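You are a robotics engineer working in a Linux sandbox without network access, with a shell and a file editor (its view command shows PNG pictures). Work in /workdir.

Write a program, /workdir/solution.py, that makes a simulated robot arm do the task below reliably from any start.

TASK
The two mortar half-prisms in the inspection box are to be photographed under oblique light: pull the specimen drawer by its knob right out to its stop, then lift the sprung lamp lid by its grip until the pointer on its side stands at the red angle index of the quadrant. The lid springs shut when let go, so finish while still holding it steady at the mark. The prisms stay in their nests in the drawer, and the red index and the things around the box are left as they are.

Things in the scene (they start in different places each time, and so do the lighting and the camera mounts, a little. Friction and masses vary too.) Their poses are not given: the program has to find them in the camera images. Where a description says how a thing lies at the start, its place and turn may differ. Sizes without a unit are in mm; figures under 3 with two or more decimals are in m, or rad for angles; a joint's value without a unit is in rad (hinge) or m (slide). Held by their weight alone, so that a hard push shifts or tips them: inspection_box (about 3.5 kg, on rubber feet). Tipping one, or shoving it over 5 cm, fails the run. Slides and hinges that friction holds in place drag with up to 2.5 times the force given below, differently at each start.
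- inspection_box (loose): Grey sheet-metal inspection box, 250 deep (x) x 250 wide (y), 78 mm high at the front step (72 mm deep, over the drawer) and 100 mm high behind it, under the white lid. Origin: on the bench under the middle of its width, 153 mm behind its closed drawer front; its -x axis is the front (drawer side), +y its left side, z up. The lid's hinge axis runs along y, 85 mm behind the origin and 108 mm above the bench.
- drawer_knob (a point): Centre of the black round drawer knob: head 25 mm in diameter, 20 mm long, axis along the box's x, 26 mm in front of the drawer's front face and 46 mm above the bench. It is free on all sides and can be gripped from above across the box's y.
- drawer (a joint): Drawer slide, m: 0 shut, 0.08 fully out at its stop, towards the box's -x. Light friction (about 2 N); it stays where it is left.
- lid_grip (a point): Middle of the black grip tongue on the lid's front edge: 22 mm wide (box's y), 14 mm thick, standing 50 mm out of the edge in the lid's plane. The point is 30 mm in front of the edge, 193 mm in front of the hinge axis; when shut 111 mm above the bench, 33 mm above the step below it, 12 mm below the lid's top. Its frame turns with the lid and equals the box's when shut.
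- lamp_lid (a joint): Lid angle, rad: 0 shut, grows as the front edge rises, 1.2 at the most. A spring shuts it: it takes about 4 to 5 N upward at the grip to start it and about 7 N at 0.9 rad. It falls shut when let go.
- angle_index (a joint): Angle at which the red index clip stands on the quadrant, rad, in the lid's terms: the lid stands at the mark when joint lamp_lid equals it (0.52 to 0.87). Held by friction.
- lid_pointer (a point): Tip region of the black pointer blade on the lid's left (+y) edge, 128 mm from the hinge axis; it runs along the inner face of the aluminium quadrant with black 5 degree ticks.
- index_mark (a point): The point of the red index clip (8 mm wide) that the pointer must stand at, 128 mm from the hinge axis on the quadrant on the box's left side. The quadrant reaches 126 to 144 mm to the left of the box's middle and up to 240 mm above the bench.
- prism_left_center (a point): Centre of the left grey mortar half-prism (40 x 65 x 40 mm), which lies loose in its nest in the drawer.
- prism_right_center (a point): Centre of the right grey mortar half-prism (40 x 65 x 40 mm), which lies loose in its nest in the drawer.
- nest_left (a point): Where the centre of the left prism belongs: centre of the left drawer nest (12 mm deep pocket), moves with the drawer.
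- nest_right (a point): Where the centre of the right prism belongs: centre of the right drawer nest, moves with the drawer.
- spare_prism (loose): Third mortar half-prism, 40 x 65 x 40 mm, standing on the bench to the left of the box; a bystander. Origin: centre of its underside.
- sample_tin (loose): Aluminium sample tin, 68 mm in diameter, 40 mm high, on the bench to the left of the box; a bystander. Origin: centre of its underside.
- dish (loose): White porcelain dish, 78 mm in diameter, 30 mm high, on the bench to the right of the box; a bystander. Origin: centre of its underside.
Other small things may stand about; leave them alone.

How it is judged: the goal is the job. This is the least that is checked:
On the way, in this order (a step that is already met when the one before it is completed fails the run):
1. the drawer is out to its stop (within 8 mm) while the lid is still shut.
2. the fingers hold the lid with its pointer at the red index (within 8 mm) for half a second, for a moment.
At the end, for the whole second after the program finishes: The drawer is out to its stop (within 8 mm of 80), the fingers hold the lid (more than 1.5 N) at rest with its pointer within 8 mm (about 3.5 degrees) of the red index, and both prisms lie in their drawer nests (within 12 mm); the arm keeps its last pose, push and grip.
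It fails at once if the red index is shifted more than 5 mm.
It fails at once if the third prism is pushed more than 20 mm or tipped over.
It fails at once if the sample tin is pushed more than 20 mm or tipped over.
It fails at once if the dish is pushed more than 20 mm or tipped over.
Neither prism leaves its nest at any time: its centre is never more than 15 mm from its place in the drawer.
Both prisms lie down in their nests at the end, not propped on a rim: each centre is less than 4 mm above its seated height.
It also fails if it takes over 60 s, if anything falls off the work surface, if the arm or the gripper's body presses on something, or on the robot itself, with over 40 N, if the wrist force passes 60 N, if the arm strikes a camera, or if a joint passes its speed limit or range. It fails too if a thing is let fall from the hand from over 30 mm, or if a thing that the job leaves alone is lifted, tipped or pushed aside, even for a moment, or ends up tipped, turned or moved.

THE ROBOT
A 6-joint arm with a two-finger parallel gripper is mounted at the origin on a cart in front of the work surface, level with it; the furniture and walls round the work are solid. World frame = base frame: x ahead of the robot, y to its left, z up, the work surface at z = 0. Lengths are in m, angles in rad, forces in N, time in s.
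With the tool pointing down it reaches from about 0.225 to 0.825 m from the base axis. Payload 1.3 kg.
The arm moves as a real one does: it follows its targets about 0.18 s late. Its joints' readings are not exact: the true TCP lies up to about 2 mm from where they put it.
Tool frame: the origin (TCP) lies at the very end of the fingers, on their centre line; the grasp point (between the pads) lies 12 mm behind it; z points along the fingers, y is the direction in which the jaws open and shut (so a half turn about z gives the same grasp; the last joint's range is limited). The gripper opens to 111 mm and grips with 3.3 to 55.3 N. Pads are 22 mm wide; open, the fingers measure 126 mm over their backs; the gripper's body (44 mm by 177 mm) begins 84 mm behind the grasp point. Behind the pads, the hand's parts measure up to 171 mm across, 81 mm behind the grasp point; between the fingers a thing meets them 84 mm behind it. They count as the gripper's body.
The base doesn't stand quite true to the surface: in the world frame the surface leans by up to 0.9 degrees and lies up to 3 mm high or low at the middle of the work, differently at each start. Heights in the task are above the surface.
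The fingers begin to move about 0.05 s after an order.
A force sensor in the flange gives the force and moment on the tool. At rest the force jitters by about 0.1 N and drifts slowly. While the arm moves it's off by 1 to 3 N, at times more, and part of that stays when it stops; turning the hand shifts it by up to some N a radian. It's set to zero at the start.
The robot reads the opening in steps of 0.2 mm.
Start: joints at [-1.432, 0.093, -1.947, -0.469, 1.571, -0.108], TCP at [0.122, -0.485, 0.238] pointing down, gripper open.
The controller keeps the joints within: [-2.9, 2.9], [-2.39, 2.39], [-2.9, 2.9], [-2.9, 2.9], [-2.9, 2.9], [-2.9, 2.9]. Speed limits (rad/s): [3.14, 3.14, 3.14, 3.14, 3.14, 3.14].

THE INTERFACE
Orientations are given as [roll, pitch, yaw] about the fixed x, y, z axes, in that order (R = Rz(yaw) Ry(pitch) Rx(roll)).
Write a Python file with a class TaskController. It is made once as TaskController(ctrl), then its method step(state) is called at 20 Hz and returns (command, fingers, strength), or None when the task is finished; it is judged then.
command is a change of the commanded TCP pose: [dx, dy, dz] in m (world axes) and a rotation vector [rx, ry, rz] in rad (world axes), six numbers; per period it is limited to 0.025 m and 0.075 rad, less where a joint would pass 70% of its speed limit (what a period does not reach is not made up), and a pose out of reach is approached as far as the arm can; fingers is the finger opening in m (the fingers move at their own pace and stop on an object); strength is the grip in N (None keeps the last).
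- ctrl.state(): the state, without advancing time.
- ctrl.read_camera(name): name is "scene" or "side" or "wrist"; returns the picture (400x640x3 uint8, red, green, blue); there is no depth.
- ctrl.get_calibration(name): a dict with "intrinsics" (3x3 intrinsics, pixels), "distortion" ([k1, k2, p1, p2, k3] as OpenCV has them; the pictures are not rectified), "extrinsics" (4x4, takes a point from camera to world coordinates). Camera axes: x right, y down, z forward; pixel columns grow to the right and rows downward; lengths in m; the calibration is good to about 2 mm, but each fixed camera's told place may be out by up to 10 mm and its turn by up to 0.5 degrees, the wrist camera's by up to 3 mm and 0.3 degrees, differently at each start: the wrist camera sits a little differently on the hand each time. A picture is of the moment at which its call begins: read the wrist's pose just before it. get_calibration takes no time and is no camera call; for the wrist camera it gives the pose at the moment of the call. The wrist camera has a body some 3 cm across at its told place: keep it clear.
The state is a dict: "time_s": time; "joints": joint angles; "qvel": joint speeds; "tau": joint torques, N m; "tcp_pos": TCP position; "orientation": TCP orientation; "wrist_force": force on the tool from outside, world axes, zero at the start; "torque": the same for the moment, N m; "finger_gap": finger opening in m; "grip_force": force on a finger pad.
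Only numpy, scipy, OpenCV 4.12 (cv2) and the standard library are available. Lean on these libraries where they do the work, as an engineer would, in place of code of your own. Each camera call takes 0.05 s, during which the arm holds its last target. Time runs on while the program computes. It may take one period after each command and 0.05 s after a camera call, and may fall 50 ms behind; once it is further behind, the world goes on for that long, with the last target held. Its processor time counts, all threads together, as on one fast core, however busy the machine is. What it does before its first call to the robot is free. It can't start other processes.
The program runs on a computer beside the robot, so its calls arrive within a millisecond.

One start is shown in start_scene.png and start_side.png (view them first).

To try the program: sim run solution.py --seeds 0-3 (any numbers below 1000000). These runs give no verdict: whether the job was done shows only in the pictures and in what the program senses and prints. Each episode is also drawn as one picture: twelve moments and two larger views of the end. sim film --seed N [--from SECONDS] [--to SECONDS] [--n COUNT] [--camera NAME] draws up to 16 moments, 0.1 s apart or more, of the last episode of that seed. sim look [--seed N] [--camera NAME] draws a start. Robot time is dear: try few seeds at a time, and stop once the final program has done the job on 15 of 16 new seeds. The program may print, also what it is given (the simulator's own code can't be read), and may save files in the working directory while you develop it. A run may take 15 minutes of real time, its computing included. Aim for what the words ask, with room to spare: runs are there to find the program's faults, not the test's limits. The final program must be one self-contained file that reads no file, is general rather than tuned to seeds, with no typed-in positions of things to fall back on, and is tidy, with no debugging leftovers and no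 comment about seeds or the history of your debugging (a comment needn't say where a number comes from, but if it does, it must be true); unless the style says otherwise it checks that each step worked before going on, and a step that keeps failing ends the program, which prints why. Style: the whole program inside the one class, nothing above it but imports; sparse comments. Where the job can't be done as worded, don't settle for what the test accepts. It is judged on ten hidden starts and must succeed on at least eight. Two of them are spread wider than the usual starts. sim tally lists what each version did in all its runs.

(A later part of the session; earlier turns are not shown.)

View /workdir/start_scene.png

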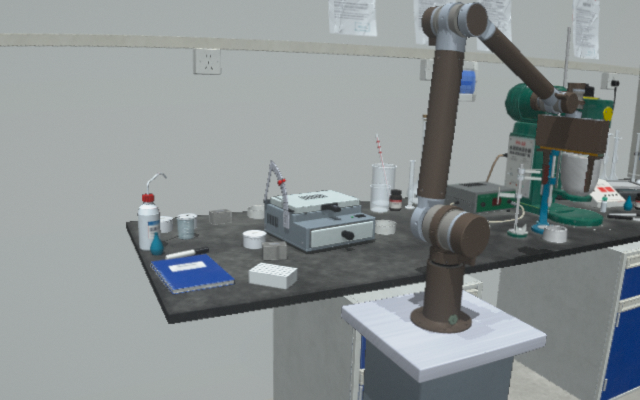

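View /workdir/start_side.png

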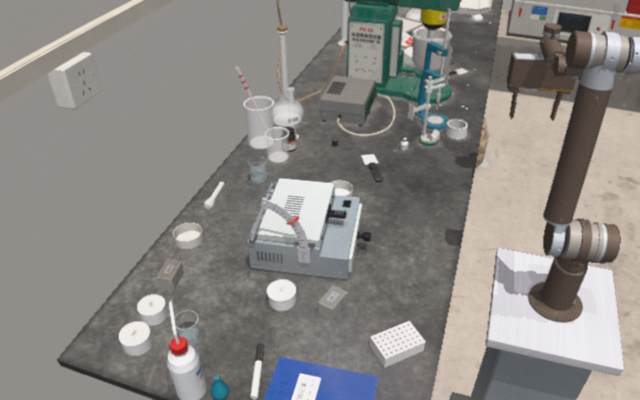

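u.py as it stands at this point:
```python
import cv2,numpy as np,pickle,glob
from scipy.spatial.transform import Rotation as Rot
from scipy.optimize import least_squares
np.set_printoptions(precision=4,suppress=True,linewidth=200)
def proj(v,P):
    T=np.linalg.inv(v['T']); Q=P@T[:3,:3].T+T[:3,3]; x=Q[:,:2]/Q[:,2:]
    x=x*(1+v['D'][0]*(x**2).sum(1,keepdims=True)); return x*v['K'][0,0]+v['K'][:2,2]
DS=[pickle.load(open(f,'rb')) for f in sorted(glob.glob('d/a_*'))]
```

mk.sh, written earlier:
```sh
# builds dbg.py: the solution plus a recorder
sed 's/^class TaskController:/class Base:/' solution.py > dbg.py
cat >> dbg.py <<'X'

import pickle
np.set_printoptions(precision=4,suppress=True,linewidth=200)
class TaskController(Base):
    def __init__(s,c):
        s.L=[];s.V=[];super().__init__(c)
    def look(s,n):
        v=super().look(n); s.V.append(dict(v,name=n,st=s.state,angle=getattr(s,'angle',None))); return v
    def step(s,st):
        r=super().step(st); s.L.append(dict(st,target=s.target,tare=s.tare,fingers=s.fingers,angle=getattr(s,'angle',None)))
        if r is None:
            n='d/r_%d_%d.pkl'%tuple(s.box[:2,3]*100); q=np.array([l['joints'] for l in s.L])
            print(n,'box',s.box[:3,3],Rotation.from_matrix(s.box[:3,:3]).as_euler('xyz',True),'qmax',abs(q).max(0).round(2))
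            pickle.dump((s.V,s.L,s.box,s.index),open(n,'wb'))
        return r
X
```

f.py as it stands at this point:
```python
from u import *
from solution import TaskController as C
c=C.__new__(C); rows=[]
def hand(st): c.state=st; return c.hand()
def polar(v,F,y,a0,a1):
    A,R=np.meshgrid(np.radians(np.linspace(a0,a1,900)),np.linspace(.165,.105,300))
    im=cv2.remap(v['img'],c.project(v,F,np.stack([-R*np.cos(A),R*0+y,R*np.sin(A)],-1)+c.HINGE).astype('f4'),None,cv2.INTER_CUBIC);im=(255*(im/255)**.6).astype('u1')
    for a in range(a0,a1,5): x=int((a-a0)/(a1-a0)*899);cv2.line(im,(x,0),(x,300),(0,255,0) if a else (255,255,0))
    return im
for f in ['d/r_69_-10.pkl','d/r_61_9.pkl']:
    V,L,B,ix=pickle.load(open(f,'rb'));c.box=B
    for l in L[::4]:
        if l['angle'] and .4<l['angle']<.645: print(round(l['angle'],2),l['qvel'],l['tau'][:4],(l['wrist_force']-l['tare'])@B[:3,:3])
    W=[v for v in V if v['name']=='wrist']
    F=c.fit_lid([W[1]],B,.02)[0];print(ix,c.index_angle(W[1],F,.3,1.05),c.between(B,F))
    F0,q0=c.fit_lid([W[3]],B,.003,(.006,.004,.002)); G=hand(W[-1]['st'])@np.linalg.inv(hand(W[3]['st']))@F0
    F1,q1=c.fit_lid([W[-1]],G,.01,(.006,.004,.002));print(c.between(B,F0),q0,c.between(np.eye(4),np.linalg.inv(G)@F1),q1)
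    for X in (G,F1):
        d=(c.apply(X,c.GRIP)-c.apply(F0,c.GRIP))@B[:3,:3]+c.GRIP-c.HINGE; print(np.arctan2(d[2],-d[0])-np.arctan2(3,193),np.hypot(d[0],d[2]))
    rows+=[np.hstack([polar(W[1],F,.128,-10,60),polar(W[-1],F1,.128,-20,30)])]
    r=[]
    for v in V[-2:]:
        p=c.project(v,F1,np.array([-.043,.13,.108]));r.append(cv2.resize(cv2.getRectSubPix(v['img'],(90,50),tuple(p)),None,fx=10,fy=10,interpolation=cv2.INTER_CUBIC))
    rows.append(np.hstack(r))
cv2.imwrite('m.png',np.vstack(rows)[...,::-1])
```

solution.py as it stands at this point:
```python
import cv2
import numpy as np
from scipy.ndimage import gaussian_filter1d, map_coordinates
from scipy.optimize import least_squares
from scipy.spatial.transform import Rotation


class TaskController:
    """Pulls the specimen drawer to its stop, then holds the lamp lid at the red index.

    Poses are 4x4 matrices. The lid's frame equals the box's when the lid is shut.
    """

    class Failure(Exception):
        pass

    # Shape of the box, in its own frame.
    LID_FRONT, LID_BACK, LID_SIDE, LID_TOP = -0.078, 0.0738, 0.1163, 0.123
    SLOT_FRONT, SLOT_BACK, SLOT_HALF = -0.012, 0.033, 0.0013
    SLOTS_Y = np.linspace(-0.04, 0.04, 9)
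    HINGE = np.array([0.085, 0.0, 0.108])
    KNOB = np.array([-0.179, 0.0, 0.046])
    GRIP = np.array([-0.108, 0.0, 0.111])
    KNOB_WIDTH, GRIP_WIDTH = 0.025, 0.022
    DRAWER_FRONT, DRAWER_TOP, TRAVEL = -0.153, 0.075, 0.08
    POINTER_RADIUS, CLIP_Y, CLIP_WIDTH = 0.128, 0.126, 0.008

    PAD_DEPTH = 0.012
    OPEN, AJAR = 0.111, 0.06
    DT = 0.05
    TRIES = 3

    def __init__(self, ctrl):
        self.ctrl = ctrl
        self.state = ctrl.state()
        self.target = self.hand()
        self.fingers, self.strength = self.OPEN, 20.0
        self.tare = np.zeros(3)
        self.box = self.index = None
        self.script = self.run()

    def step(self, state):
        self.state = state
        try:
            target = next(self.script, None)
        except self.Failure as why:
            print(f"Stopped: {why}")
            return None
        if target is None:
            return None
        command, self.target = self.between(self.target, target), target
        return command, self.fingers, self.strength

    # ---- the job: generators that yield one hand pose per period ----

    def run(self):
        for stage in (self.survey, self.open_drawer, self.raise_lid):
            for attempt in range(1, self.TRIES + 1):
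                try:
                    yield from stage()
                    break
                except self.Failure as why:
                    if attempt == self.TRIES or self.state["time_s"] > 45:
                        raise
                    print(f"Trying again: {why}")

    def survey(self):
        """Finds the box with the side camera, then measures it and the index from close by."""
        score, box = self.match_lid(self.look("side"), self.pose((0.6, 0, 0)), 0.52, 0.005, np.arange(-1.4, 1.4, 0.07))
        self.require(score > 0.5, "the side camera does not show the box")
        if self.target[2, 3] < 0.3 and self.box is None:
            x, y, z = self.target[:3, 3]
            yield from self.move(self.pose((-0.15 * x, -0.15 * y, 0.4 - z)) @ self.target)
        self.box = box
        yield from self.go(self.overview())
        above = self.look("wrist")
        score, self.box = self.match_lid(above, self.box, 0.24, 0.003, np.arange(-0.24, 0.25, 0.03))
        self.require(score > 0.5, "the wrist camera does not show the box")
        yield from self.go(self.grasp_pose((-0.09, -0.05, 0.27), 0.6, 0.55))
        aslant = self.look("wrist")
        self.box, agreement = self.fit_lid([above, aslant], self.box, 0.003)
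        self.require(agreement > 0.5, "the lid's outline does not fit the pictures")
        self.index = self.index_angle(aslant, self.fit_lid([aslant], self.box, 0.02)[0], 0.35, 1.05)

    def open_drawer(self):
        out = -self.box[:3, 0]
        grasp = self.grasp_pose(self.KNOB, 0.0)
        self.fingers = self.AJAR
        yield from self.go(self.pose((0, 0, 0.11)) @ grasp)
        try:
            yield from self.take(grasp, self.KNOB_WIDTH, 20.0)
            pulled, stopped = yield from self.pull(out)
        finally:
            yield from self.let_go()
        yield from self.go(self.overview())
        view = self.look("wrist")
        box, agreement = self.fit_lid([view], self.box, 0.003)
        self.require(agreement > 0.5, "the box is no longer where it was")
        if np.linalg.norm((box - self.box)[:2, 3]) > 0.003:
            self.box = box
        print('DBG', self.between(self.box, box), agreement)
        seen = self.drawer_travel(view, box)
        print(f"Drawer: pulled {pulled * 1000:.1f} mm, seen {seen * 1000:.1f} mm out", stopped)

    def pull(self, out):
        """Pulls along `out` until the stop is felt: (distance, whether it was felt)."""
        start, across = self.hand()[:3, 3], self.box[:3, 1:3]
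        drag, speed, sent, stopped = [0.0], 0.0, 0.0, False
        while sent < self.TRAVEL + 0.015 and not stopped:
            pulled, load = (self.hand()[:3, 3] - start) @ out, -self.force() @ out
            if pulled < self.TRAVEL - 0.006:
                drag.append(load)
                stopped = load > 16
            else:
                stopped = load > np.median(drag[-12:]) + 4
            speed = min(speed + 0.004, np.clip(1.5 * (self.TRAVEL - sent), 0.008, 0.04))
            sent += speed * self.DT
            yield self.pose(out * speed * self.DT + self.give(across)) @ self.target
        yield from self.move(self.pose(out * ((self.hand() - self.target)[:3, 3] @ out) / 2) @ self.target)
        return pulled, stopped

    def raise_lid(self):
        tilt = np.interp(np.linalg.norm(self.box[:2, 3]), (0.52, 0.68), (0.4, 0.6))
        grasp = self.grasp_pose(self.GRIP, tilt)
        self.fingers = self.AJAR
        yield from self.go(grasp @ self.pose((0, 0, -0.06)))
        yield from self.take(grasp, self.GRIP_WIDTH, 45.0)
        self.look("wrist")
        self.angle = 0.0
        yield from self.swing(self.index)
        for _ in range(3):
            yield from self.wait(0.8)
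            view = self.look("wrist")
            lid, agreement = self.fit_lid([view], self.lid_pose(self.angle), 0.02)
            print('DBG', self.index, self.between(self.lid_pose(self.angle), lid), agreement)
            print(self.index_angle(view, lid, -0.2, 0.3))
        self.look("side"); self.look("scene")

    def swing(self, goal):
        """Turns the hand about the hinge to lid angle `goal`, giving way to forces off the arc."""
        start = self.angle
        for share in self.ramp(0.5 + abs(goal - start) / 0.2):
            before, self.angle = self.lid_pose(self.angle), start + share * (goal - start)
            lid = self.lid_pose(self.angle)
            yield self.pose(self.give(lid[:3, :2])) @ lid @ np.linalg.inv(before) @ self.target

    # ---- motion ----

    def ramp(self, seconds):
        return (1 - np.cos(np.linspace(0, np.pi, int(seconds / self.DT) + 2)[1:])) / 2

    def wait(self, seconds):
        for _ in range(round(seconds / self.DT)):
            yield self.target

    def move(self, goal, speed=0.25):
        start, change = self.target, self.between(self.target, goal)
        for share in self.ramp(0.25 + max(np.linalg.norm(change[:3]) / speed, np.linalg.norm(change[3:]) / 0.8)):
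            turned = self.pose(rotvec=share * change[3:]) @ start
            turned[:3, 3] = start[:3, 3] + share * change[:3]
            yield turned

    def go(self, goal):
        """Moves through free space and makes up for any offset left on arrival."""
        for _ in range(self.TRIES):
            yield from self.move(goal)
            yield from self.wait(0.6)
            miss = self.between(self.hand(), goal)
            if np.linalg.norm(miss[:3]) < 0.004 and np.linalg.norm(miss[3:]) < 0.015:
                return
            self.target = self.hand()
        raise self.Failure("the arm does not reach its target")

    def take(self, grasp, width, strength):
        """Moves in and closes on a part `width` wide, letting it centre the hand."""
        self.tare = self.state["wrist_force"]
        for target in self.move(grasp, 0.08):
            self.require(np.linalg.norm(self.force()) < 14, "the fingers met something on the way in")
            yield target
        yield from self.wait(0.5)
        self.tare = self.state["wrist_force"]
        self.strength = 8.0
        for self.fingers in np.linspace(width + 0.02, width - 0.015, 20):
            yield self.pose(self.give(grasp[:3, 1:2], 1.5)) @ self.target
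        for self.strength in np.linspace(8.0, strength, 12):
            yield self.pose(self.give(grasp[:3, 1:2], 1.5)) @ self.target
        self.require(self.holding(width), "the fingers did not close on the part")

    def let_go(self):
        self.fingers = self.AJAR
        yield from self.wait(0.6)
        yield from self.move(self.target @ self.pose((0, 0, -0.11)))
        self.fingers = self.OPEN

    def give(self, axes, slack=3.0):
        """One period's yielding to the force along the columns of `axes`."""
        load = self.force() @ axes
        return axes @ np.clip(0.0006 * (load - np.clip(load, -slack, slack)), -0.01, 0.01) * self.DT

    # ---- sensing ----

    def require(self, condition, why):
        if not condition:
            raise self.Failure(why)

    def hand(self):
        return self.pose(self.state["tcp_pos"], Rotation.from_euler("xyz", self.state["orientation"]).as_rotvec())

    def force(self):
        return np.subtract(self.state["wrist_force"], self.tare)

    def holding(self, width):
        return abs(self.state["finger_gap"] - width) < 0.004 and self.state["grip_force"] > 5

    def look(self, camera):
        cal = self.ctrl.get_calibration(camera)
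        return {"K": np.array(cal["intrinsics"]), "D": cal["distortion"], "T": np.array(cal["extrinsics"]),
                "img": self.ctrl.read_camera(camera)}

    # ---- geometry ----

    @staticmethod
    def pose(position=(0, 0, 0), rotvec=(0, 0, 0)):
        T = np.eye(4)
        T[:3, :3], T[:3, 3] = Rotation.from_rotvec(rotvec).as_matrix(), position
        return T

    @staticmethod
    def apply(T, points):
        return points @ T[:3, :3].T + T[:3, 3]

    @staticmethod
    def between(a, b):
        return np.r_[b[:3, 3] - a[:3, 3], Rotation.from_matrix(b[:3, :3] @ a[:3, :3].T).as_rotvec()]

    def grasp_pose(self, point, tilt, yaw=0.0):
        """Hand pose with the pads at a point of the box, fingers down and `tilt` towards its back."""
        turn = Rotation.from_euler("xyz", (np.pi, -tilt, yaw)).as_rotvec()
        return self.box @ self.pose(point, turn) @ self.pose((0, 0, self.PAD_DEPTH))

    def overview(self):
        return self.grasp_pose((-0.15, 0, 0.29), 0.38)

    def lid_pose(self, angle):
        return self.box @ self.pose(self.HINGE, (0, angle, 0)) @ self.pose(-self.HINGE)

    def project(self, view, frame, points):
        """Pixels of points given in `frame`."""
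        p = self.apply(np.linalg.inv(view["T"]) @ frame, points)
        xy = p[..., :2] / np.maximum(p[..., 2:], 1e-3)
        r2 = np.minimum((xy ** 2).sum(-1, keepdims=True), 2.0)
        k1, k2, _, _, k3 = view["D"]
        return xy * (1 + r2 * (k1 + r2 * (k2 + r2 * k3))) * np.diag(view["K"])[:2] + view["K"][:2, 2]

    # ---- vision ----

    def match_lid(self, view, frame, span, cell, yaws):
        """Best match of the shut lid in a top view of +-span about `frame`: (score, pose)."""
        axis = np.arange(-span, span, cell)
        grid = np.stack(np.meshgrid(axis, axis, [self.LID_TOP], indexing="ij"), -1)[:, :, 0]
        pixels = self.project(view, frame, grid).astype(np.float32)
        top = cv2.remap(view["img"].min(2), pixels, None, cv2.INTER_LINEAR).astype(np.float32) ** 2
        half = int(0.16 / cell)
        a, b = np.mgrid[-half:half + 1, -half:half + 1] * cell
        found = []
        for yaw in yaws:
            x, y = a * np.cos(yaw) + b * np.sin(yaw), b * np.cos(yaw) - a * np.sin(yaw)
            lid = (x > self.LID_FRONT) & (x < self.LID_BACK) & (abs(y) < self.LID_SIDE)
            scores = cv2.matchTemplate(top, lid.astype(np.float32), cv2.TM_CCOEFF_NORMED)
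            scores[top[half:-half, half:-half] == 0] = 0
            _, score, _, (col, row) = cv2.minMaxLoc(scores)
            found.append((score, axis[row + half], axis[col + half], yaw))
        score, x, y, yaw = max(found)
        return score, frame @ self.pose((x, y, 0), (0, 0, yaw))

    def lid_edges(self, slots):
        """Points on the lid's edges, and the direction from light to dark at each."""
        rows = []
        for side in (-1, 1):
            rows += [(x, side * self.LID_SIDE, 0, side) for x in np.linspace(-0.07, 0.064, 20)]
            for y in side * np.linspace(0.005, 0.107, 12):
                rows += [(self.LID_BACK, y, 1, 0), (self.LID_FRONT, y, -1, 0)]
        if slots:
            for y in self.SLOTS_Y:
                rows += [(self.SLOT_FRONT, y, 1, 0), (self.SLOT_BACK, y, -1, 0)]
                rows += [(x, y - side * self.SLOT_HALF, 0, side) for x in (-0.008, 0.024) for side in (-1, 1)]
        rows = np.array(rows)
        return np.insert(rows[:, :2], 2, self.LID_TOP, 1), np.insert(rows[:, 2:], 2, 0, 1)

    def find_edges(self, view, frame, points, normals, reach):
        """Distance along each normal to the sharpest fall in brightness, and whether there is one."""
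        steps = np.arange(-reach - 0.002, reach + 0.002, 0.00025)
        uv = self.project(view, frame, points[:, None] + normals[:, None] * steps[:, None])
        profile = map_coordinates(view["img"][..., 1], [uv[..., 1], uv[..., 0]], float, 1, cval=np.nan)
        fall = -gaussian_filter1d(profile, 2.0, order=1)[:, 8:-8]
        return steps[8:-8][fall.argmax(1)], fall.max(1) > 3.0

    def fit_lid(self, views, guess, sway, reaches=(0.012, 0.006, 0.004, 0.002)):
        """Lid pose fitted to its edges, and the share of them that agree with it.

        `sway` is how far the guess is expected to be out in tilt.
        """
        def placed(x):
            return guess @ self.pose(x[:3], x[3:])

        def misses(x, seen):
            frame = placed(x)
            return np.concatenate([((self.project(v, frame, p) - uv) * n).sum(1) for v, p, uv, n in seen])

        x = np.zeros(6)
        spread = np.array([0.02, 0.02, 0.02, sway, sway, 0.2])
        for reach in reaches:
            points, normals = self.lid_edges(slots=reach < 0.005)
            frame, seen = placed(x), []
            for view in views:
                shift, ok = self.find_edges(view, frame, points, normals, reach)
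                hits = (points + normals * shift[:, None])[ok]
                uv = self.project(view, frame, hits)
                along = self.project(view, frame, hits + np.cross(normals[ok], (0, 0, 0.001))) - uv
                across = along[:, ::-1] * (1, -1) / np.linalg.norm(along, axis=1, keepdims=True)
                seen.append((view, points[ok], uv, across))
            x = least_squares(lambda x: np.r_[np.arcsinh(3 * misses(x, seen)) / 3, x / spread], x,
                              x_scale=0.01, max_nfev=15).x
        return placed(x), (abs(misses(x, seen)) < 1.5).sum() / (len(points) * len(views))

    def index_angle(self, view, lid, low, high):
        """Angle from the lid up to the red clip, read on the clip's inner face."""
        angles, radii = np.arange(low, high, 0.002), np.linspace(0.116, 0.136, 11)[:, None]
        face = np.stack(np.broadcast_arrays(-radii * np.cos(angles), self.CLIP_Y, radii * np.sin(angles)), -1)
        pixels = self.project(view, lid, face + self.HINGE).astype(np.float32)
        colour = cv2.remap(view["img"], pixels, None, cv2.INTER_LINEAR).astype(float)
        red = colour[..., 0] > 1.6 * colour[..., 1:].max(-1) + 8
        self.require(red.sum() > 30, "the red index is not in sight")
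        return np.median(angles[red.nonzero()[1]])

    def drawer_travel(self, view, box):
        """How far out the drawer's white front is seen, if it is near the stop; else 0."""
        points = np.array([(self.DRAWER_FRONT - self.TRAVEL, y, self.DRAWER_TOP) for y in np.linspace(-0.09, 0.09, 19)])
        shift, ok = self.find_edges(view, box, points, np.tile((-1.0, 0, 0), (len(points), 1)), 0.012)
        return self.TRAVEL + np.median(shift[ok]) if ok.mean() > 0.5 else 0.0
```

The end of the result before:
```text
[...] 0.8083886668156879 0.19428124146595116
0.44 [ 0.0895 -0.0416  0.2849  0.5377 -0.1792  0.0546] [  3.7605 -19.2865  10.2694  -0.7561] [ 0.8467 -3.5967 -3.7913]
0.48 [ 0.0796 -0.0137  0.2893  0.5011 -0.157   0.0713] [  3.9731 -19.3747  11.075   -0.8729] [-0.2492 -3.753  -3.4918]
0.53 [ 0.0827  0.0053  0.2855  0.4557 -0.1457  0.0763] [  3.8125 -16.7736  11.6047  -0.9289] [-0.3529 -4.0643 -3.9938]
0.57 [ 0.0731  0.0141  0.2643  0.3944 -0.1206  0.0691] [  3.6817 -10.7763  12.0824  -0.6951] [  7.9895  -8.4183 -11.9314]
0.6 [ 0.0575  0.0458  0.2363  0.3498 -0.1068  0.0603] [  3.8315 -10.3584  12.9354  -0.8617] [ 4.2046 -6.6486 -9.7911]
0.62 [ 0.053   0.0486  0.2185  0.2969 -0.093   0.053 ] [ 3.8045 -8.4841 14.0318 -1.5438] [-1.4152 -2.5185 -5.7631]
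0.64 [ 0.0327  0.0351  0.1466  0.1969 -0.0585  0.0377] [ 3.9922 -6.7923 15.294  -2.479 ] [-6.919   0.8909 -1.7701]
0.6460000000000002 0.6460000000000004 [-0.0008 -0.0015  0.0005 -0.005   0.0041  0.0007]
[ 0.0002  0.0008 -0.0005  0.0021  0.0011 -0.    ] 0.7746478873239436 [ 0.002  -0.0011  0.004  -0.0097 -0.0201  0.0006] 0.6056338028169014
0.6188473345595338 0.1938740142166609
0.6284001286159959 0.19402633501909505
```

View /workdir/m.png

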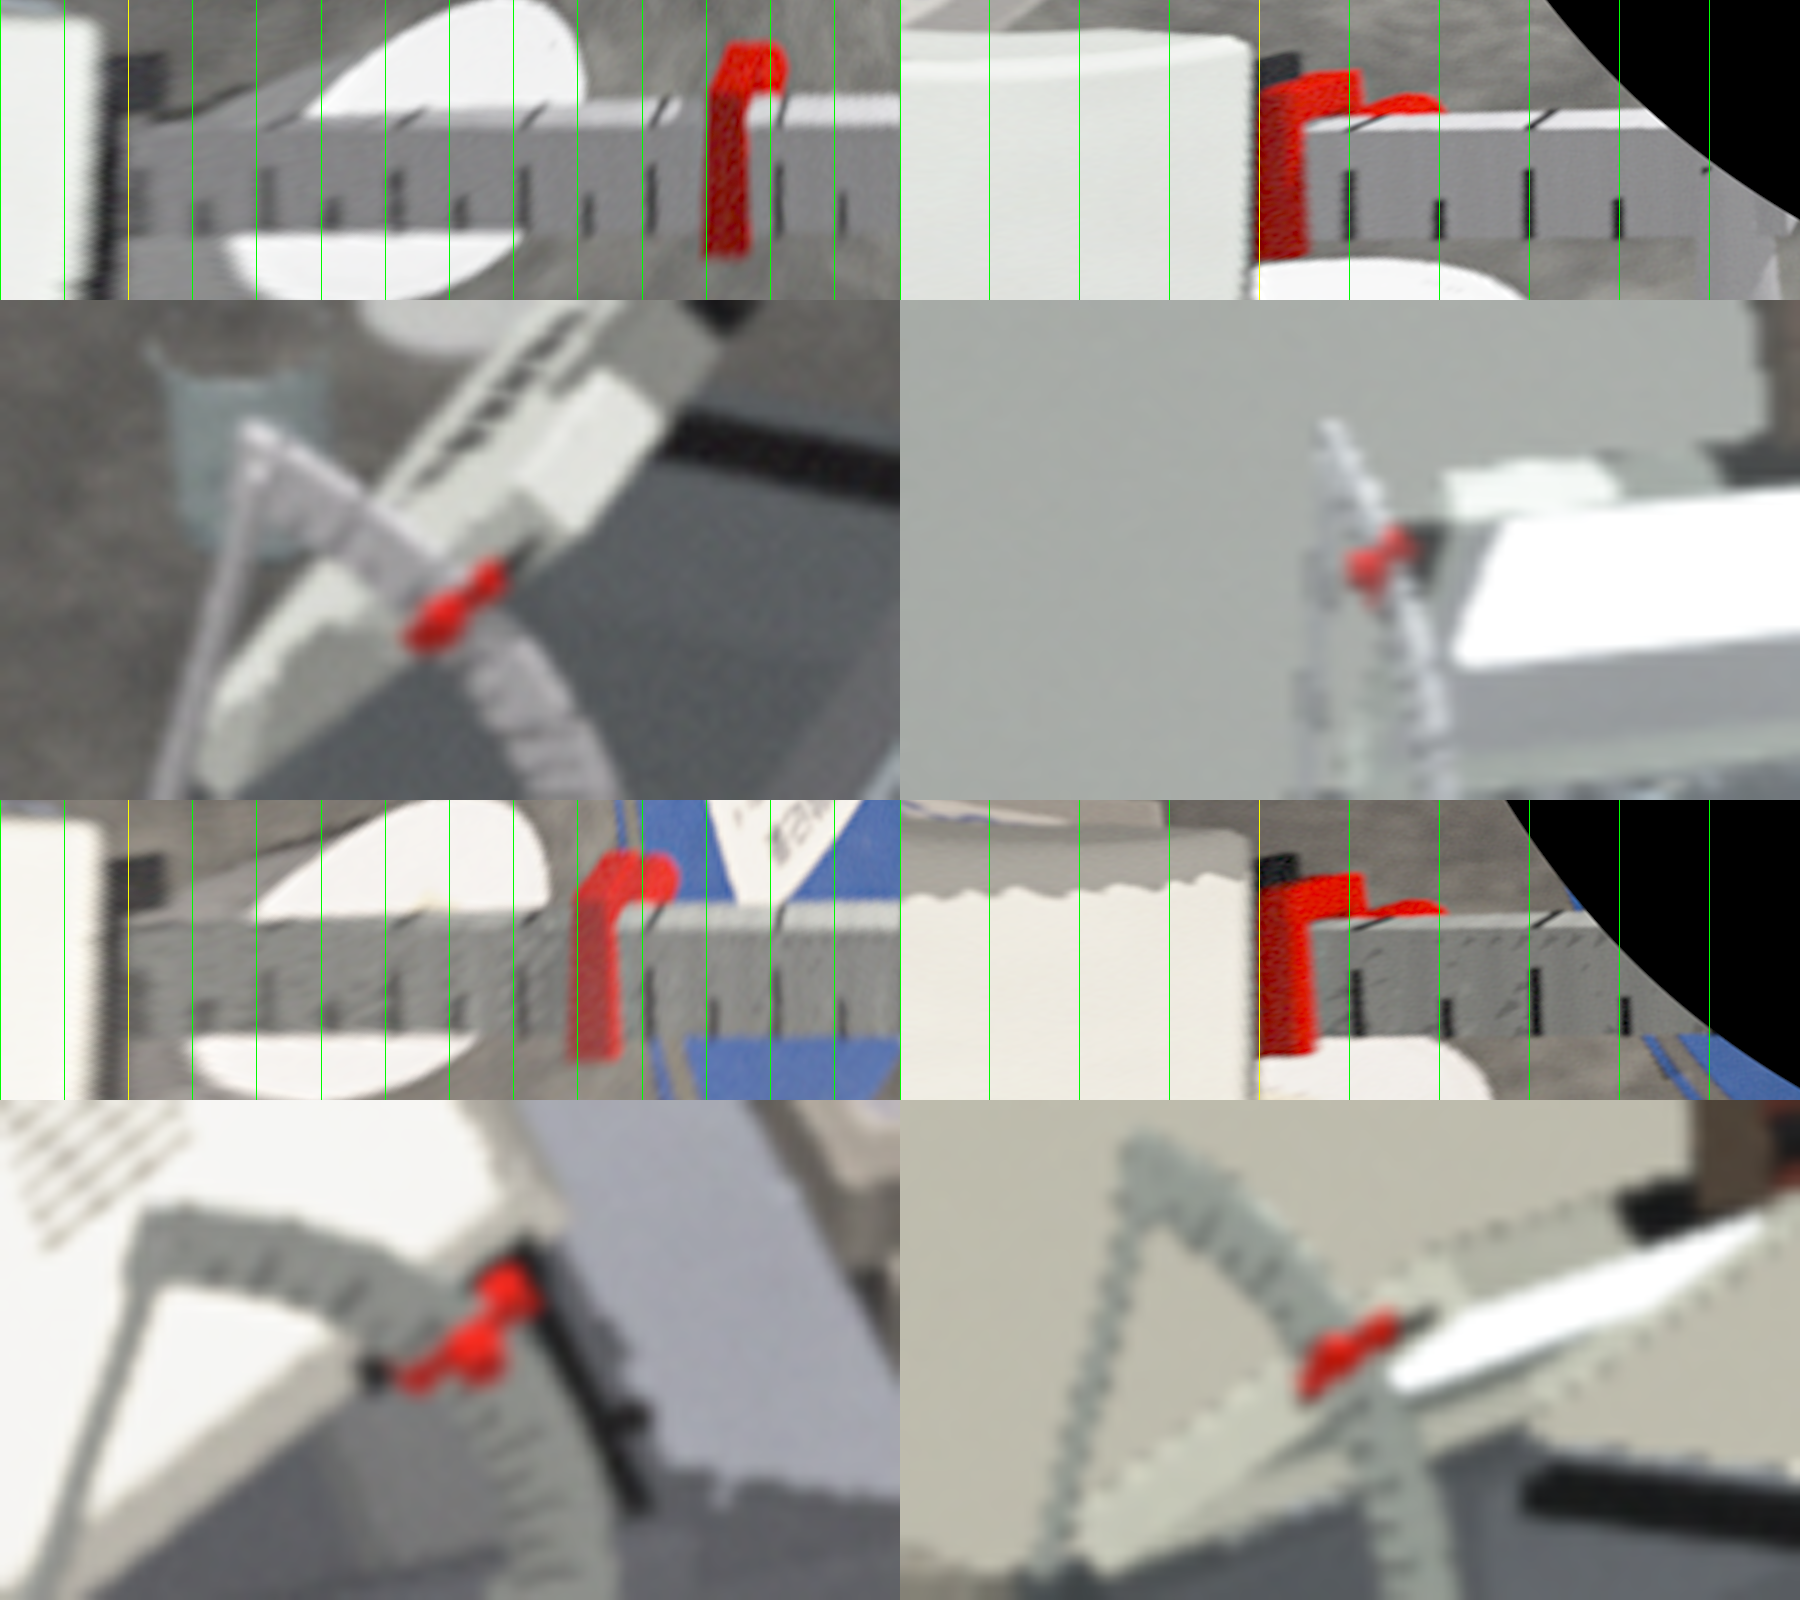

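```bash
cd /workdir; cat > h.py <<'E'
from u import *
from solution import TaskController as C
c=C.__new__(C)
def hand(st): c.state=st; return c.hand()
for f in ['d/r_69_-10.pkl','d/r_61_9.pkl']:
    V,L,B,ix=pickle.load(open(f,'rb'));W=[v for v in V if v['name']=='wrist']
    for v,x in ((W[0],-.153),(W[2],-.233)):
        F=c.fit_lid([v],B,.003)[0]
        P=np.array([(x,y,.075) for y in np.linspace(-.09,.09,19)]);print('front',c.find_edges(v,F,P,P*0+(-1,0,0),.015)[0]*1e3)
        P=np.array([(-.128,y,.114) for y in (-.003,0,.003)]);print('tongue',c.find_edges(v,F,P,P*0+(1,0,0),.004)[0]*1e3)
    for l in L[240:370:8]: print(round(l['time_s'],1),(c.between(l['target'],hand(l)).reshape(2,3)@B[:3,:3]).ravel(),l['qvel'])
E
python3 h.py
```

```text
front [ 3.75  4.25  4.    4.    3.75  3.75  3.75  4.25  4.    4.    3.75  3.75  4.25 -7.25  4.    3.75  3.75  4.    4.  ]
tongue [-0.25  0.5   0.5 ]
front [2.5  2.5  2.5  2.   2.5  2.5  2.5  2.5  2.75 2.75 2.5  2.5  2.75 2.5  2.75 2.75 2.75 2.5  2.5 ]
tongue [0.25 0.5  0.25]
12.2 [ 0.0001  0.0003  0.      0.0004 -0.0002  0.0003] [-0.001   0.0005  0.002   0.0016 -0.0006 -0.0004]
12.6 [ 0.0013  0.0003  0.      0.0003 -0.0002  0.0003] [ 0.0007 -0.0006  0.0005 -0.0006  0.0003  0.001 ]
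12.9 [ 0.0104  0.0003 -0.0002 -0.0003 -0.0052  0.0009] [-0.0119 -0.0401 -0.0906 -0.0387 -0.0021 -0.0153]
13.3 [ 0.009   0.0003 -0.0005  0.0003  0.0002  0.0005] [-0.0218 -0.0544 -0.1266 -0.065  -0.001  -0.0204]
13.8 [ 0.0086  0.0003 -0.0004  0.0006  0.0013  0.0003] [-0.0206 -0.0469 -0.1215 -0.0724  0.0026 -0.0229]
14.2 [ 0.0079  0.0003 -0.0003  0.0008  0.001   0.0002] [-0.0224 -0.0439 -0.1177 -0.0697 -0.0005 -0.023 ]
14.6 [ 0.0045  0.0003 -0.0002  0.0007  0.0007  0.0003] [-0.0131 -0.0239 -0.0692 -0.0427 -0.0017 -0.0136]
14.9 [ 0.0024  0.0003 -0.0001  0.0007  0.0005  0.0003] [-0.0072 -0.0144 -0.0362 -0.0213  0.0005 -0.0076]
15.3 [ 0.0018  0.0003 -0.0001  0.0007  0.0002  0.0003] [-0.0062 -0.0078 -0.0236 -0.0148  0.0002 -0.0046]
15.8 [ 0.0018  0.0003 -0.0001  0.0007  0.0001  0.0003] [-0.0066 -0.0088 -0.0224 -0.0162  0.0023 -0.0027]
16.1 [ 0.0021  0.0004  0.0002  0.0085 -0.0055 -0.0002] [-0.0112  0.0001 -0.0065 -0.0134  0.0255 -0.0069]
16.6 [-0.0012  0.0004 -0.0005  0.0045  0.0003 -0.0018] [ 0.0146  0.0139  0.0218 -0.0145  0.0336 -0.0044]
16.9 [-0.0018  0.001  -0.0023  0.0009  0.0032  0.0015] [-0.0004  0.0111 -0.0158  0.0224  0.0087 -0.0004]
17.4 [-0.0009  0.0011 -0.0504  0.0005  0.0042  0.0015] [ 0.0011 -0.6164  0.1662  0.7725  0.002  -0.0015]
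17.8 [-0.0058  0.0025 -0.0148  0.0001  0.0182  0.0039] [ 0.0075 -0.2006  0.1069  0.3061 -0.0288 -0.0031]
18.1 [-0.0375  0.0001 -0.0446  0.001   0.126  -0.0001] [-0.0004 -0.0827  0.2778 -0.1483  0.1356  0.0418]
18.6 [-0.0208 -0.0022 -0.0235 -0.0006  0.0672 -0.0041] [ 0.0293  0.0008  0.2539 -0.2006  0.108   0.0562]
front [3.5  3.75 3.75 3.75 3.75 4.   4.   4.   4.   4.25 4.25 4.25 4.   3.75 3.75 3.75 3.75 3.75 4.  ]
tongue [ 0.5   0.25 -0.25]
front [2.5  2.5  2.5  2.5  2.75 2.75 2.75 2.75 3.   3.   2.75 2.75 2.75 2.75 2.75 2.75 2.75 2.75 2.75]
tongue [ 0.25  0.25 -0.25]
12.2 [-0.0006 -0.0021  0.0005 -0.0025 -0.001  -0.0025] [ 0.0146 -0.0003  0.0018 -0.0006 -0.0343  0.0048]
12.6 [-0.0007 -0.0016  0.0005 -0.0056  0.0023 -0.0026] [ 0.0003 -0.0008  0.0029  0.0042 -0.0032  0.0015]
12.9 [ 0.0049 -0.001   0.0005 -0.0057  0.0021 -0.0024] [-0.0025  0.0007 -0.0066 -0.0129  0.0041 -0.005 ]
13.3 [ 0.0147 -0.0002  0.0003 -0.0043 -0.0068 -0.0024] [-0.0551 -0.0358 -0.0884 -0.0542  0.0006 -0.0547]
13.8 [ 0.0151  0.0003  0.0001 -0.0028 -0.0073 -0.0026] [-0.0648 -0.0377 -0.0901 -0.0498  0.0035 -0.0659]
14.2 [ 0.0154  0.0006  0.     -0.0011 -0.0084 -0.0027] [-0.0681 -0.0378 -0.0879 -0.0508  0.006  -0.0697]
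14.6 [ 0.013   0.0008 -0.      0.0008 -0.0095 -0.0027] [-0.0559 -0.0291 -0.0689 -0.0394  0.0019 -0.0579]
14.9 [ 0.0103  0.0011 -0.0001  0.0022 -0.0109 -0.0027] [-0.034  -0.0148 -0.0344 -0.0207  0.0067 -0.0312]
15.3 [ 0.0091  0.0015 -0.0001  0.0036 -0.0123 -0.0027] [-0.0201 -0.0068 -0.0182 -0.0123  0.0048 -0.0185]
15.8 [ 0.0094  0.0018 -0.0001  0.0052 -0.0142 -0.0028] [-0.0144 -0.0056 -0.0156 -0.0103  0.0062 -0.018 ]
16.1 [ 0.0097  0.002  -0.0001  0.0062 -0.0154 -0.0028] [-0.0143 -0.0062 -0.0171 -0.008   0.0013 -0.0157]
16.6 [ 0.0098  0.0022 -0.0002  0.0067 -0.0157 -0.0029] [-0.0161 -0.0068 -0.0175 -0.0091  0.0023 -0.0167]
16.9 [ 0.0097  0.0023 -0.0003  0.007  -0.0156 -0.0029] [-0.016  -0.0076 -0.0175 -0.0102 -0.003  -0.0179]
17.4 [ 0.0114  0.0025 -0.0002  0.0075 -0.0172 -0.002 ] [-0.0083  0.0008 -0.0041 -0.0036  0.0156 -0.0142]
17.8 [ 0.0136  0.0034  0.      0.0078 -0.0201  0.0019] [ 0.0131 -0.0069 -0.0156 -0.0121 -0.0087 -0.0011]
18.1 [ 0.0049  0.005  -0.0009  0.0085 -0.0124  0.0136] [-0.0018  0.0193 -0.2067 -0.1006 -0.1083  0.4988]
18.6 [ 0.      0.0043 -0.0026  0.0078  0.0045  0.006 ] [-0.0225 -0.0057 -0.0053  0.0244 -0.0214  0.0013]
```

```bash
cd /workdir; cat > h.py <<'E'
from u import *
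from solution import TaskController as C
c=C.__new__(C);r=[]
for f in ['d/r_69_-10.pkl','d/r_61_9.pkl']:
    V,L,B,ix=pickle.load(open(f,'rb'));W=[v for v in V if v['name']=='wrist']
    for v,x in ((W[0],-.179),(W[2],-.259)):
        F=c.fit_lid([v],B,.003)[0]
        X,Y=np.meshgrid(x+np.arange(.04,-.04,-.0002),np.arange(.04,-.04,-.0002),indexing='ij')
        im=cv2.remap(v['img'],c.project(v,F,np.stack([X,Y,X*0+.046],-1)).astype('f4'),None,cv2.INTER_CUBIC);im=(255*(im/255)**.5).astype('u1')
        cv2.rectangle(im,(138,150),(262,250),(0,255,0));r.append(im)
cv2.imwrite('m.png',np.hstack(r)[...,::-1])
E
python3 h.py
```

View /workdir/m.png

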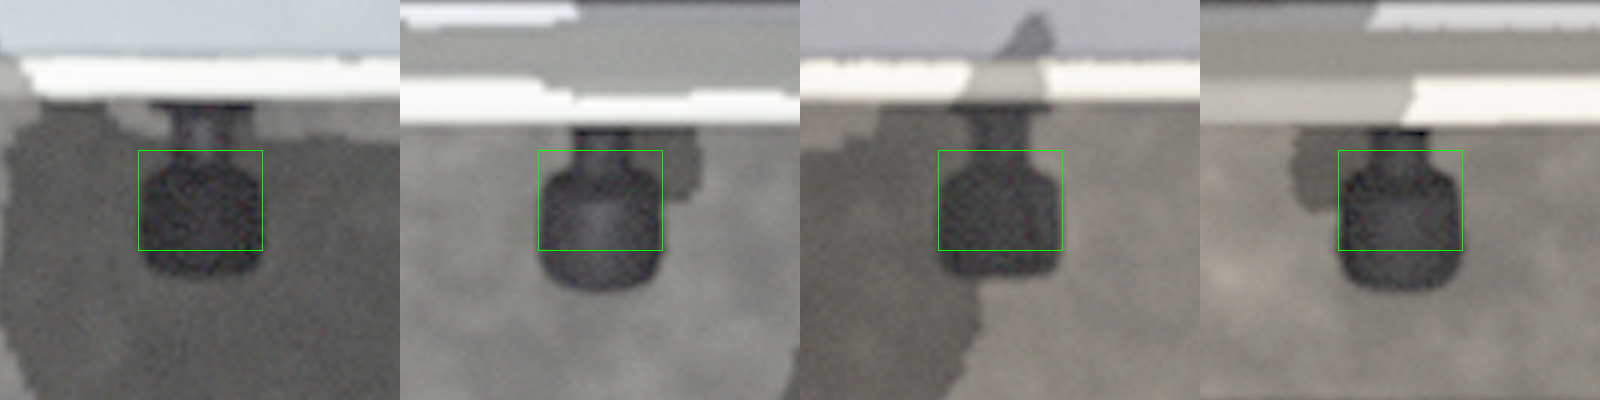

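```bash
cd /workdir; python3 - <<'E'
s=open('solution.py').read()
def cut(a,b,new):
    global s
    i=s.index(a); j=s.index(b,i) if b else len(s); s=s[:i]+new+s[j:]
cut("    KNOB = np","    def step",'''    KNOB = np.array([-0.183, 0.0, 0.046])
    GRIP = np.array([-0.108, 0.0, 0.111])
    KNOB_WIDTH, GRIP_WIDTH = 0.025, 0.022
    DRAWER_FRONT, DRAWER_TOP, TRAVEL = -0.157, 0.069, 0.08
    POINTER_RADIUS, QUADRANT_Y, CLIP_Y, CLIP_WIDTH = 0.128, 0.1285, 0.1275, 0.008

    PAD_DEPTH = 0.012
    OPEN, AJAR = 0.111, 0.06
    DT = 0.05
    TRIES, LAST_RETRY_S = 3, 42

    def __init__(self, ctrl):
        self.ctrl = ctrl
        self.state = ctrl.state()
        self.target = self.hand()
        self.fingers, self.strength = self.OPEN, 20.0
        self.tare = np.zeros(3)
        self.engaged = False
        self.box = self.index = None
        self.drawer = self.angle = 0.0
        self.script = self.run()

''')
cut("    def run(self)","    # ---- motion",'''    def run(self):
        x, y, z = self.target[:3, 3]
        yield from self.move(self.pose((-0.15 * x, -0.15 * y, 0.4 - z)) @ self.target)
        for stage in (self.survey, self.open_drawer, self.raise_lid):
            for attempt in range(1, self.TRIES + 1):
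                try:
                    yield from stage()
                    break
                except self.Failure as why:
                    yield from self.let_go()
                    if attempt == self.TRIES or self.state["time_s"] > self.LAST_RETRY_S:
                        raise
                    print(f"Trying again: {why}")

    def survey(self):
        """Finds the box with the side camera, then measures it and the index from close by."""
        reach, yaws = self.pose((0.6, 0, 0)), np.arange(-1.4, 1.4, 0.07)
        score, self.box = self.match_lid(self.look("side"), reach, 0.52, 0.005, yaws)
        self.require(score > 0.5, "the side camera does not show the box")
        yield from self.go(self.overview())
        above = self.look("wrist")
        score, self.box = self.match_lid(above, self.box, 0.24, 0.003, np.arange(-0.24, 0.25, 0.03))
        self.require(score > 0.5, "the wrist camera does not show the box")
        yield from self.go(self.grasp_pose((-0.09, -0.05, 0.27), 0.6, 0.55))
        aslant = self.look("wrist")
        self.box = self.fit_lid([above, aslant], self.box, 0.003, 0.012)
        lid = self.fit_lid([aslant], self.box, 0.01, 0.004)
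        self.index = np.mean(self.clip_edges(aslant, lid, self.CLIP_Y, 0.35, 1.05))

    def open_drawer(self):
        # Close to the base the hand leans outward, which keeps the elbow off its limit.
        nearest = self.apply(self.box, self.KNOB - (self.TRAVEL, 0, 0))
        tilt = np.interp(np.linalg.norm(nearest[:2]), (0.31, 0.37), (-0.13, 0.0))
        grasp = self.grasp_pose(self.KNOB - (self.drawer, 0, 0), tilt)
        yield from self.take(grasp, 0.11, self.KNOB_WIDTH, 20.0)
        yield from self.pull()
        yield from self.let_go()
        yield from self.go(self.overview())
        view = self.look("wrist")
        self.box = self.fit_lid([view], self.box, 0.002, 0.012)
        self.drawer = self.drawer_travel(view)
        self.require(self.drawer > self.TRAVEL - 0.004, "the drawer is short of its stop")
        print(f"Drawer out by {self.drawer * 1000:.1f} mm")

    def pull(self):
        """Pulls the held knob until the stop is felt, slowing down before it."""
        out, across = -self.box[:3, 0], self.box[:3, 1:3]
        shut = self.hand()[:3, 3] @ out - self.drawer
        drag, speed = [4.0], 0.0
        while self.drawer < self.TRAVEL + 0.004:
            self.require(self.holding(self.KNOB_WIDTH), "the knob slipped from the fingers")
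            self.require(self.target[:3, 3] @ out - shut < self.drawer + 0.04, "the arm stalls on the drawer")
            self.drawer, load = self.hand()[:3, 3] @ out - shut, -self.force() @ out
            if self.drawer < self.TRAVEL - 0.006:
                self.require(load < 18, "the drawer is stuck")
                drag.append(load)
            elif load > np.median(drag[-12:]) + 4:
                return
            speed = min(speed + 0.004, np.clip(1.2 * (self.TRAVEL - 0.004 - self.drawer), 0.008, 0.04))
            yield self.pose(out * speed * self.DT + self.give(across)) @ self.target

    def raise_lid(self):
        # The hand turns with the lid, so it starts leaning towards the base.
        tilt = np.interp(np.linalg.norm(self.box[:2, 3]), (0.54, 0.66), (0.5, 0.62))
        yield from self.take(self.grasp_pose(self.GRIP, tilt), 0.06, self.GRIP_WIDTH, 45.0)
        lid_in_hand = np.linalg.inv(self.hand()) @ self.box
        gap = self.index
        for _ in range(6):
            yield from self.swing(min(self.angle + gap, self.index + 0.15))
            yield from self.wait(0.7)
            view = self.look("wrist")
            lid = self.fit_lid([view], self.hand() @ lid_in_hand, 0.01, 0.006)
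            # The lid hides the clip's lower edge.
            _, upper = self.clip_edges(view, lid, self.QUADRANT_Y, -0.1, 0.3)
            gap = upper - self.CLIP_WIDTH / 2 / self.POINTER_RADIUS
            miss = abs(gap) * self.POINTER_RADIUS
            if miss < 0.001:
                break
        self.require(miss < 0.004, "the pointer does not settle at the index")
        self.require(self.holding(self.GRIP_WIDTH), "the lid slipped from the fingers")
        print(f"Lid held with its pointer {miss * 1000:.1f} mm from the index at {np.degrees(self.index):.1f} degrees")

    def swing(self, goal):
        """Turns the hand about the hinge to lid angle `goal`, giving way to forces off the arc."""
        start = self.angle
        for share in self.ramp(0.5 + abs(goal - start) / 0.18):
            if goal > start:
                self.require(self.holding(self.GRIP_WIDTH), "the lid slipped from the fingers")
                self.require(np.linalg.norm(self.force()) < 35, "the lid is stuck")
            before, self.angle = self.lid_pose(self.angle), start + share * (goal - start)
            lid = self.lid_pose(self.angle)
            yield self.pose(self.give(lid[:3, :2])) @ lid @ np.linalg.inv(before) @ self.target

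''')
cut("    def go(self","    # ---- sensing",'''    def go(self, goal):
        """Moves through free space and makes up for any offset left on arrival."""
        for tolerance in (0.003, 0.004, 0.008):
            yield from self.move(goal)
            yield from self.wait(0.6)
            miss = self.between(self.hand(), goal)
            if max(np.linalg.norm(miss[:3]), 0.25 * np.linalg.norm(miss[3:])) < tolerance:
                return
            self.target = self.hand()
        raise self.Failure("the arm does not reach its target")

    def take(self, grasp, standoff, width, strength):
        """Moves in along the fingers and closes on a part `width` wide, letting it centre the hand."""
        self.fingers = self.AJAR
        yield from self.go(grasp @ self.pose((0, 0, -standoff)))
        self.engaged, self.tare = True, self.state["wrist_force"]
        for target in self.move(grasp, 0.08):
            self.require(np.linalg.norm(self.force()) < 14, "the fingers met something on the way in")
            yield target
        yield from self.wait(0.5)
        self.strength, self.tare = 8.0, self.state["wrist_force"]
        for tick in range(32):
            self.fingers = np.interp(tick, (0, 19), (width + 0.02, width - 0.015))
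            self.strength = np.interp(tick, (20, 31), (8.0, strength))
            yield self.pose(self.give(grasp[:3, 1:2], 1.5)) @ self.target
        self.require(self.holding(width), "the fingers did not close on the part")

    def let_go(self):
        """Lowers the lid if it is held, opens the fingers and backs away."""
        if self.angle > 0 and self.holding(self.GRIP_WIDTH):
            yield from self.swing(0.0)
        if self.engaged:
            self.fingers = self.AJAR
            yield from self.wait(0.6)
            yield from self.move(self.target @ self.pose((0, 0, -0.11)))
        self.fingers, self.engaged, self.angle = self.OPEN, False, 0.0

    def give(self, axes, slack=3.0):
        """One period's yielding to the force along the columns of `axes`."""
        load = self.force() @ axes
        return axes @ np.clip(0.001 * (load - np.clip(load, -slack, slack)), -0.012, 0.012) * self.DT

''')
cut("    def fit_lid","        def placed",'''    def fit_lid(self, views, guess, sway, search):
        """Lid pose fitted to its edges; the guess may be out by `sway` in tilt and `search` in place."""
''')
s=s.replace("in reaches:","in (search, 0.006, 0.004, 0.002):").replace("0.01, 0.004)\n        self.index","0.01, 0.006)\n        self.index")
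cut("        return placed(x), (abs",None,'''        agreement = (abs(misses(x, seen)) < 1.5).sum() / (len(points) * len(views))
        self.require(agreement > 0.35, "the lid's outline does not fit the picture")
        return placed(x)

    def clip_edges(self, view, lid, y, low, high):
        """Angles above the lid of the red clip's lower and upper edges, read in the plane at `y`."""
        angles, radii = np.arange(low, high, 0.001), np.linspace(0.118, 0.136, 10)[:, None]
        arcs = np.stack(np.broadcast_arrays(-radii * np.cos(angles), y, radii * np.sin(angles)), -1)
        pixels = self.project(view, lid, arcs + self.HINGE).astype(np.float32)
        colour = cv2.remap(view["img"], pixels, None, cv2.INTER_LINEAR).mean(0)
        redness = (colour[:, 0] - colour[:, 1:].max(1)) / (colour[:, 0] + 15)
        self.require(redness.max() > 0.25, "the red index is not in sight")
        return angles[redness > redness.max() / 2][[0, -1]]

    def drawer_travel(self, view):
        """How far out the drawer's white front is seen, near where it is expected."""
        points = np.array([(self.DRAWER_FRONT - self.drawer, y, self.DRAWER_TOP) for y in np.linspace(-0.09, 0.09, 19)])
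        shift, ok = self.find_edges(view, self.box, points, np.array([(-1.0, 0, 0)]), 0.015)
        self.require(ok.mean() > 0.5, "the drawer's front is not in sight")
        return self.drawer + np.median(shift[ok])
''')
open('solution.py','w').write(s)
E
cat > k.py <<'E'
from u import *
from solution import TaskController as C
c=C.__new__(C)
def hand(st): c.state=st; return c.hand()
for f in ['d/r_69_-10.pkl','d/r_61_9.pkl']:
    V,L,B,ix=pickle.load(open(f,'rb'));c.box=B;W=[v for v in V if v['name']=='wrist'];c.drawer=.078
    F=c.fit_lid([W[-1]],hand(W[-1]['st'])@np.linalg.inv(hand(W[3]['st']))@B,.01,.006)
    print(c.clip_edges(W[1],c.fit_lid([W[1]],B,.01,.006),c.CLIP_Y,.35,1.05),c.drawer_travel(W[2]),c.clip_edges(W[-1],F,c.QUADRANT_Y,-.1,.3)[1]*128-4)
# reach check over a spread wider than any seen
def ik(T):
    p=T[:3,3]-.2239*T[:3,2];q1=np.arctan2(p[1],p[0])-np.arcsin(.0537/np.hypot(*p[:2]));R=Rot.from_euler('z',-q1);p=R.apply(p);z=R.apply(T[:3,2])
    a=np.array([-z[2],0,z[0]]);a/=np.linalg.norm(a);w=p-.1582*a-(0,.0537,.206);d=np.linalg.norm(w)
    return np.arccos(np.clip((d*d-.4106**2-.3373**2)/(2*.4106*.3373),-1,1))
for r in (.52,.55,.58,.62,.72,.76,.79):
  for yaw in (-.7,0,.7):
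    c.box=c.pose((r,0,0),(0,0,yaw));t=np.interp(r,(.54,.66),(.5,.62));g=c.grasp_pose(c.GRIP,t);n=c.apply(c.box,c.KNOB-(.08,0,0))
    k=c.grasp_pose(c.KNOB-(.09,0,0),np.interp(np.linalg.norm(n[:2]),(.31,.37),(-.13,0)))
    print(r,yaw,np.round([ik(T) for T in (c.overview(),c.grasp_pose((-0.09,-0.05,0.27),0.6,0.55),k,g@c.pose((0,0,-.06)),g,c.lid_pose(.92)@np.linalg.inv(c.box)@g)],2))
E
python3 k.py; mkdir -p old; mv d/r_* old/; sh mk.sh; sim run dbg.py --seeds 23,25,36
```

```text
[0.784 0.846] 0.08125000000000002 1.2480000000000153
[0.604 0.673] 0.08025000000000002 2.4000000000000163
0.52 -0.7 [2.25 2.56 2.62 2.53 2.54 1.63]
0.52 0 [2.45 2.43 2.84 2.78 2.74 1.56]
0.52 0.7 [2.22 1.95 2.63 2.51 2.54 1.65]
0.55 -0.7 [2.2  2.49 2.55 2.46 2.45 1.54]
0.55 0 [2.4  2.37 2.76 2.7  2.65 1.48]
0.55 0.7 [2.17 1.88 2.55 2.45 2.46 1.57]
0.58 -0.7 [2.13 2.42 2.47 2.39 2.38 1.47]
0.58 0 [2.34 2.3  2.69 2.64 2.57 1.41]
0.58 0.7 [2.11 1.81 2.47 2.39 2.39 1.49]
0.62 -0.7 [2.04 2.32 2.37 2.3  2.27 1.36]
0.62 0 [2.25 2.21 2.64 2.54 2.46 1.3 ]
0.62 0.7 [2.03 1.71 2.37 2.3  2.28 1.38]
0.72 -0.7 [1.78 2.04 2.08 2.02 1.97 0.97]
0.72 0 [2.   1.93 2.37 2.27 2.16 0.9 ]
0.72 0.7 [1.77 1.4  2.08 2.03 1.99 0.99]
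0.76 -0.7 [1.66 1.91 1.96 1.9  1.84 0.74]
0.76 0 [1.89 1.81 2.25 2.14 2.04 0.65]
0.76 0.7 [1.65 1.25 1.96 1.91 1.86 0.76]
0.79 -0.7 [1.56 1.82 1.86 1.8  1.74 0.5 ]
0.79 0 [1.8  1.71 2.16 2.05 1.94 0.34]
0.79 0.7 [1.55 1.12 1.86 1.81 1.76 0.52]
seed 23: ran (32.4 s)
  peaks (forces smoothed over 0.04 s; joint_speed as a share of its limit): {'wrist_N': 15.61, 'joint_speed': 0.52}
  printed:
    Drawer out by 78.8 mm
    Lid held with its pointer 1.0 mm from the index at 43.3 degrees
    d/r_70_0.pkl box [ 0.7065 -0.0026  0.0061] [ -0.0737  -0.1722 -11.1826] qmax [1.45 0.69 2.37 1.92 1.91 0.55]
seed 25: ran (28.65 s)
  peaks (forces smoothed over 0.04 s; joint_speed as a share of its limit): {'wrist_N': 9.49, 'joint_speed': 0.57}
  printed:
    Drawer out by 79.8 mm
    Lid held with its pointer 0.2 mm from the index at 30.4 degrees
    d/r_58_-17.pkl box [ 0.5809 -0.1708  0.0024] [ -0.0724   0.0106 -19.4969] qmax [1.45 0.6  2.64 2.09 2.01 0.76]
seed 36: ran (30.75 s)
  peaks (forces smoothed over 0.04 s; joint_speed as a share of its limit): {'wrist_N': 16.43, 'joint_speed': 0.54}
  printed:
    Drawer out by 79.4 mm
    Lid held with its pointer 0.9 mm from the index at 44.0 degrees
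    d/r_61_0.pkl box [ 0.6171 -0.0035  0.0021] [-0.0009  0.0519 12.5842] qmax [1.45 0.59 2.61 1.99 2.13 1.17]
seed 23 drawn, picture: /workdir/pics/film_9_23.png
seed 25 drawn, picture: /workdir/pics/film_9_25.png
seed 36 drawn, picture: /workdir/pics/film_9_36.png
3 run
```

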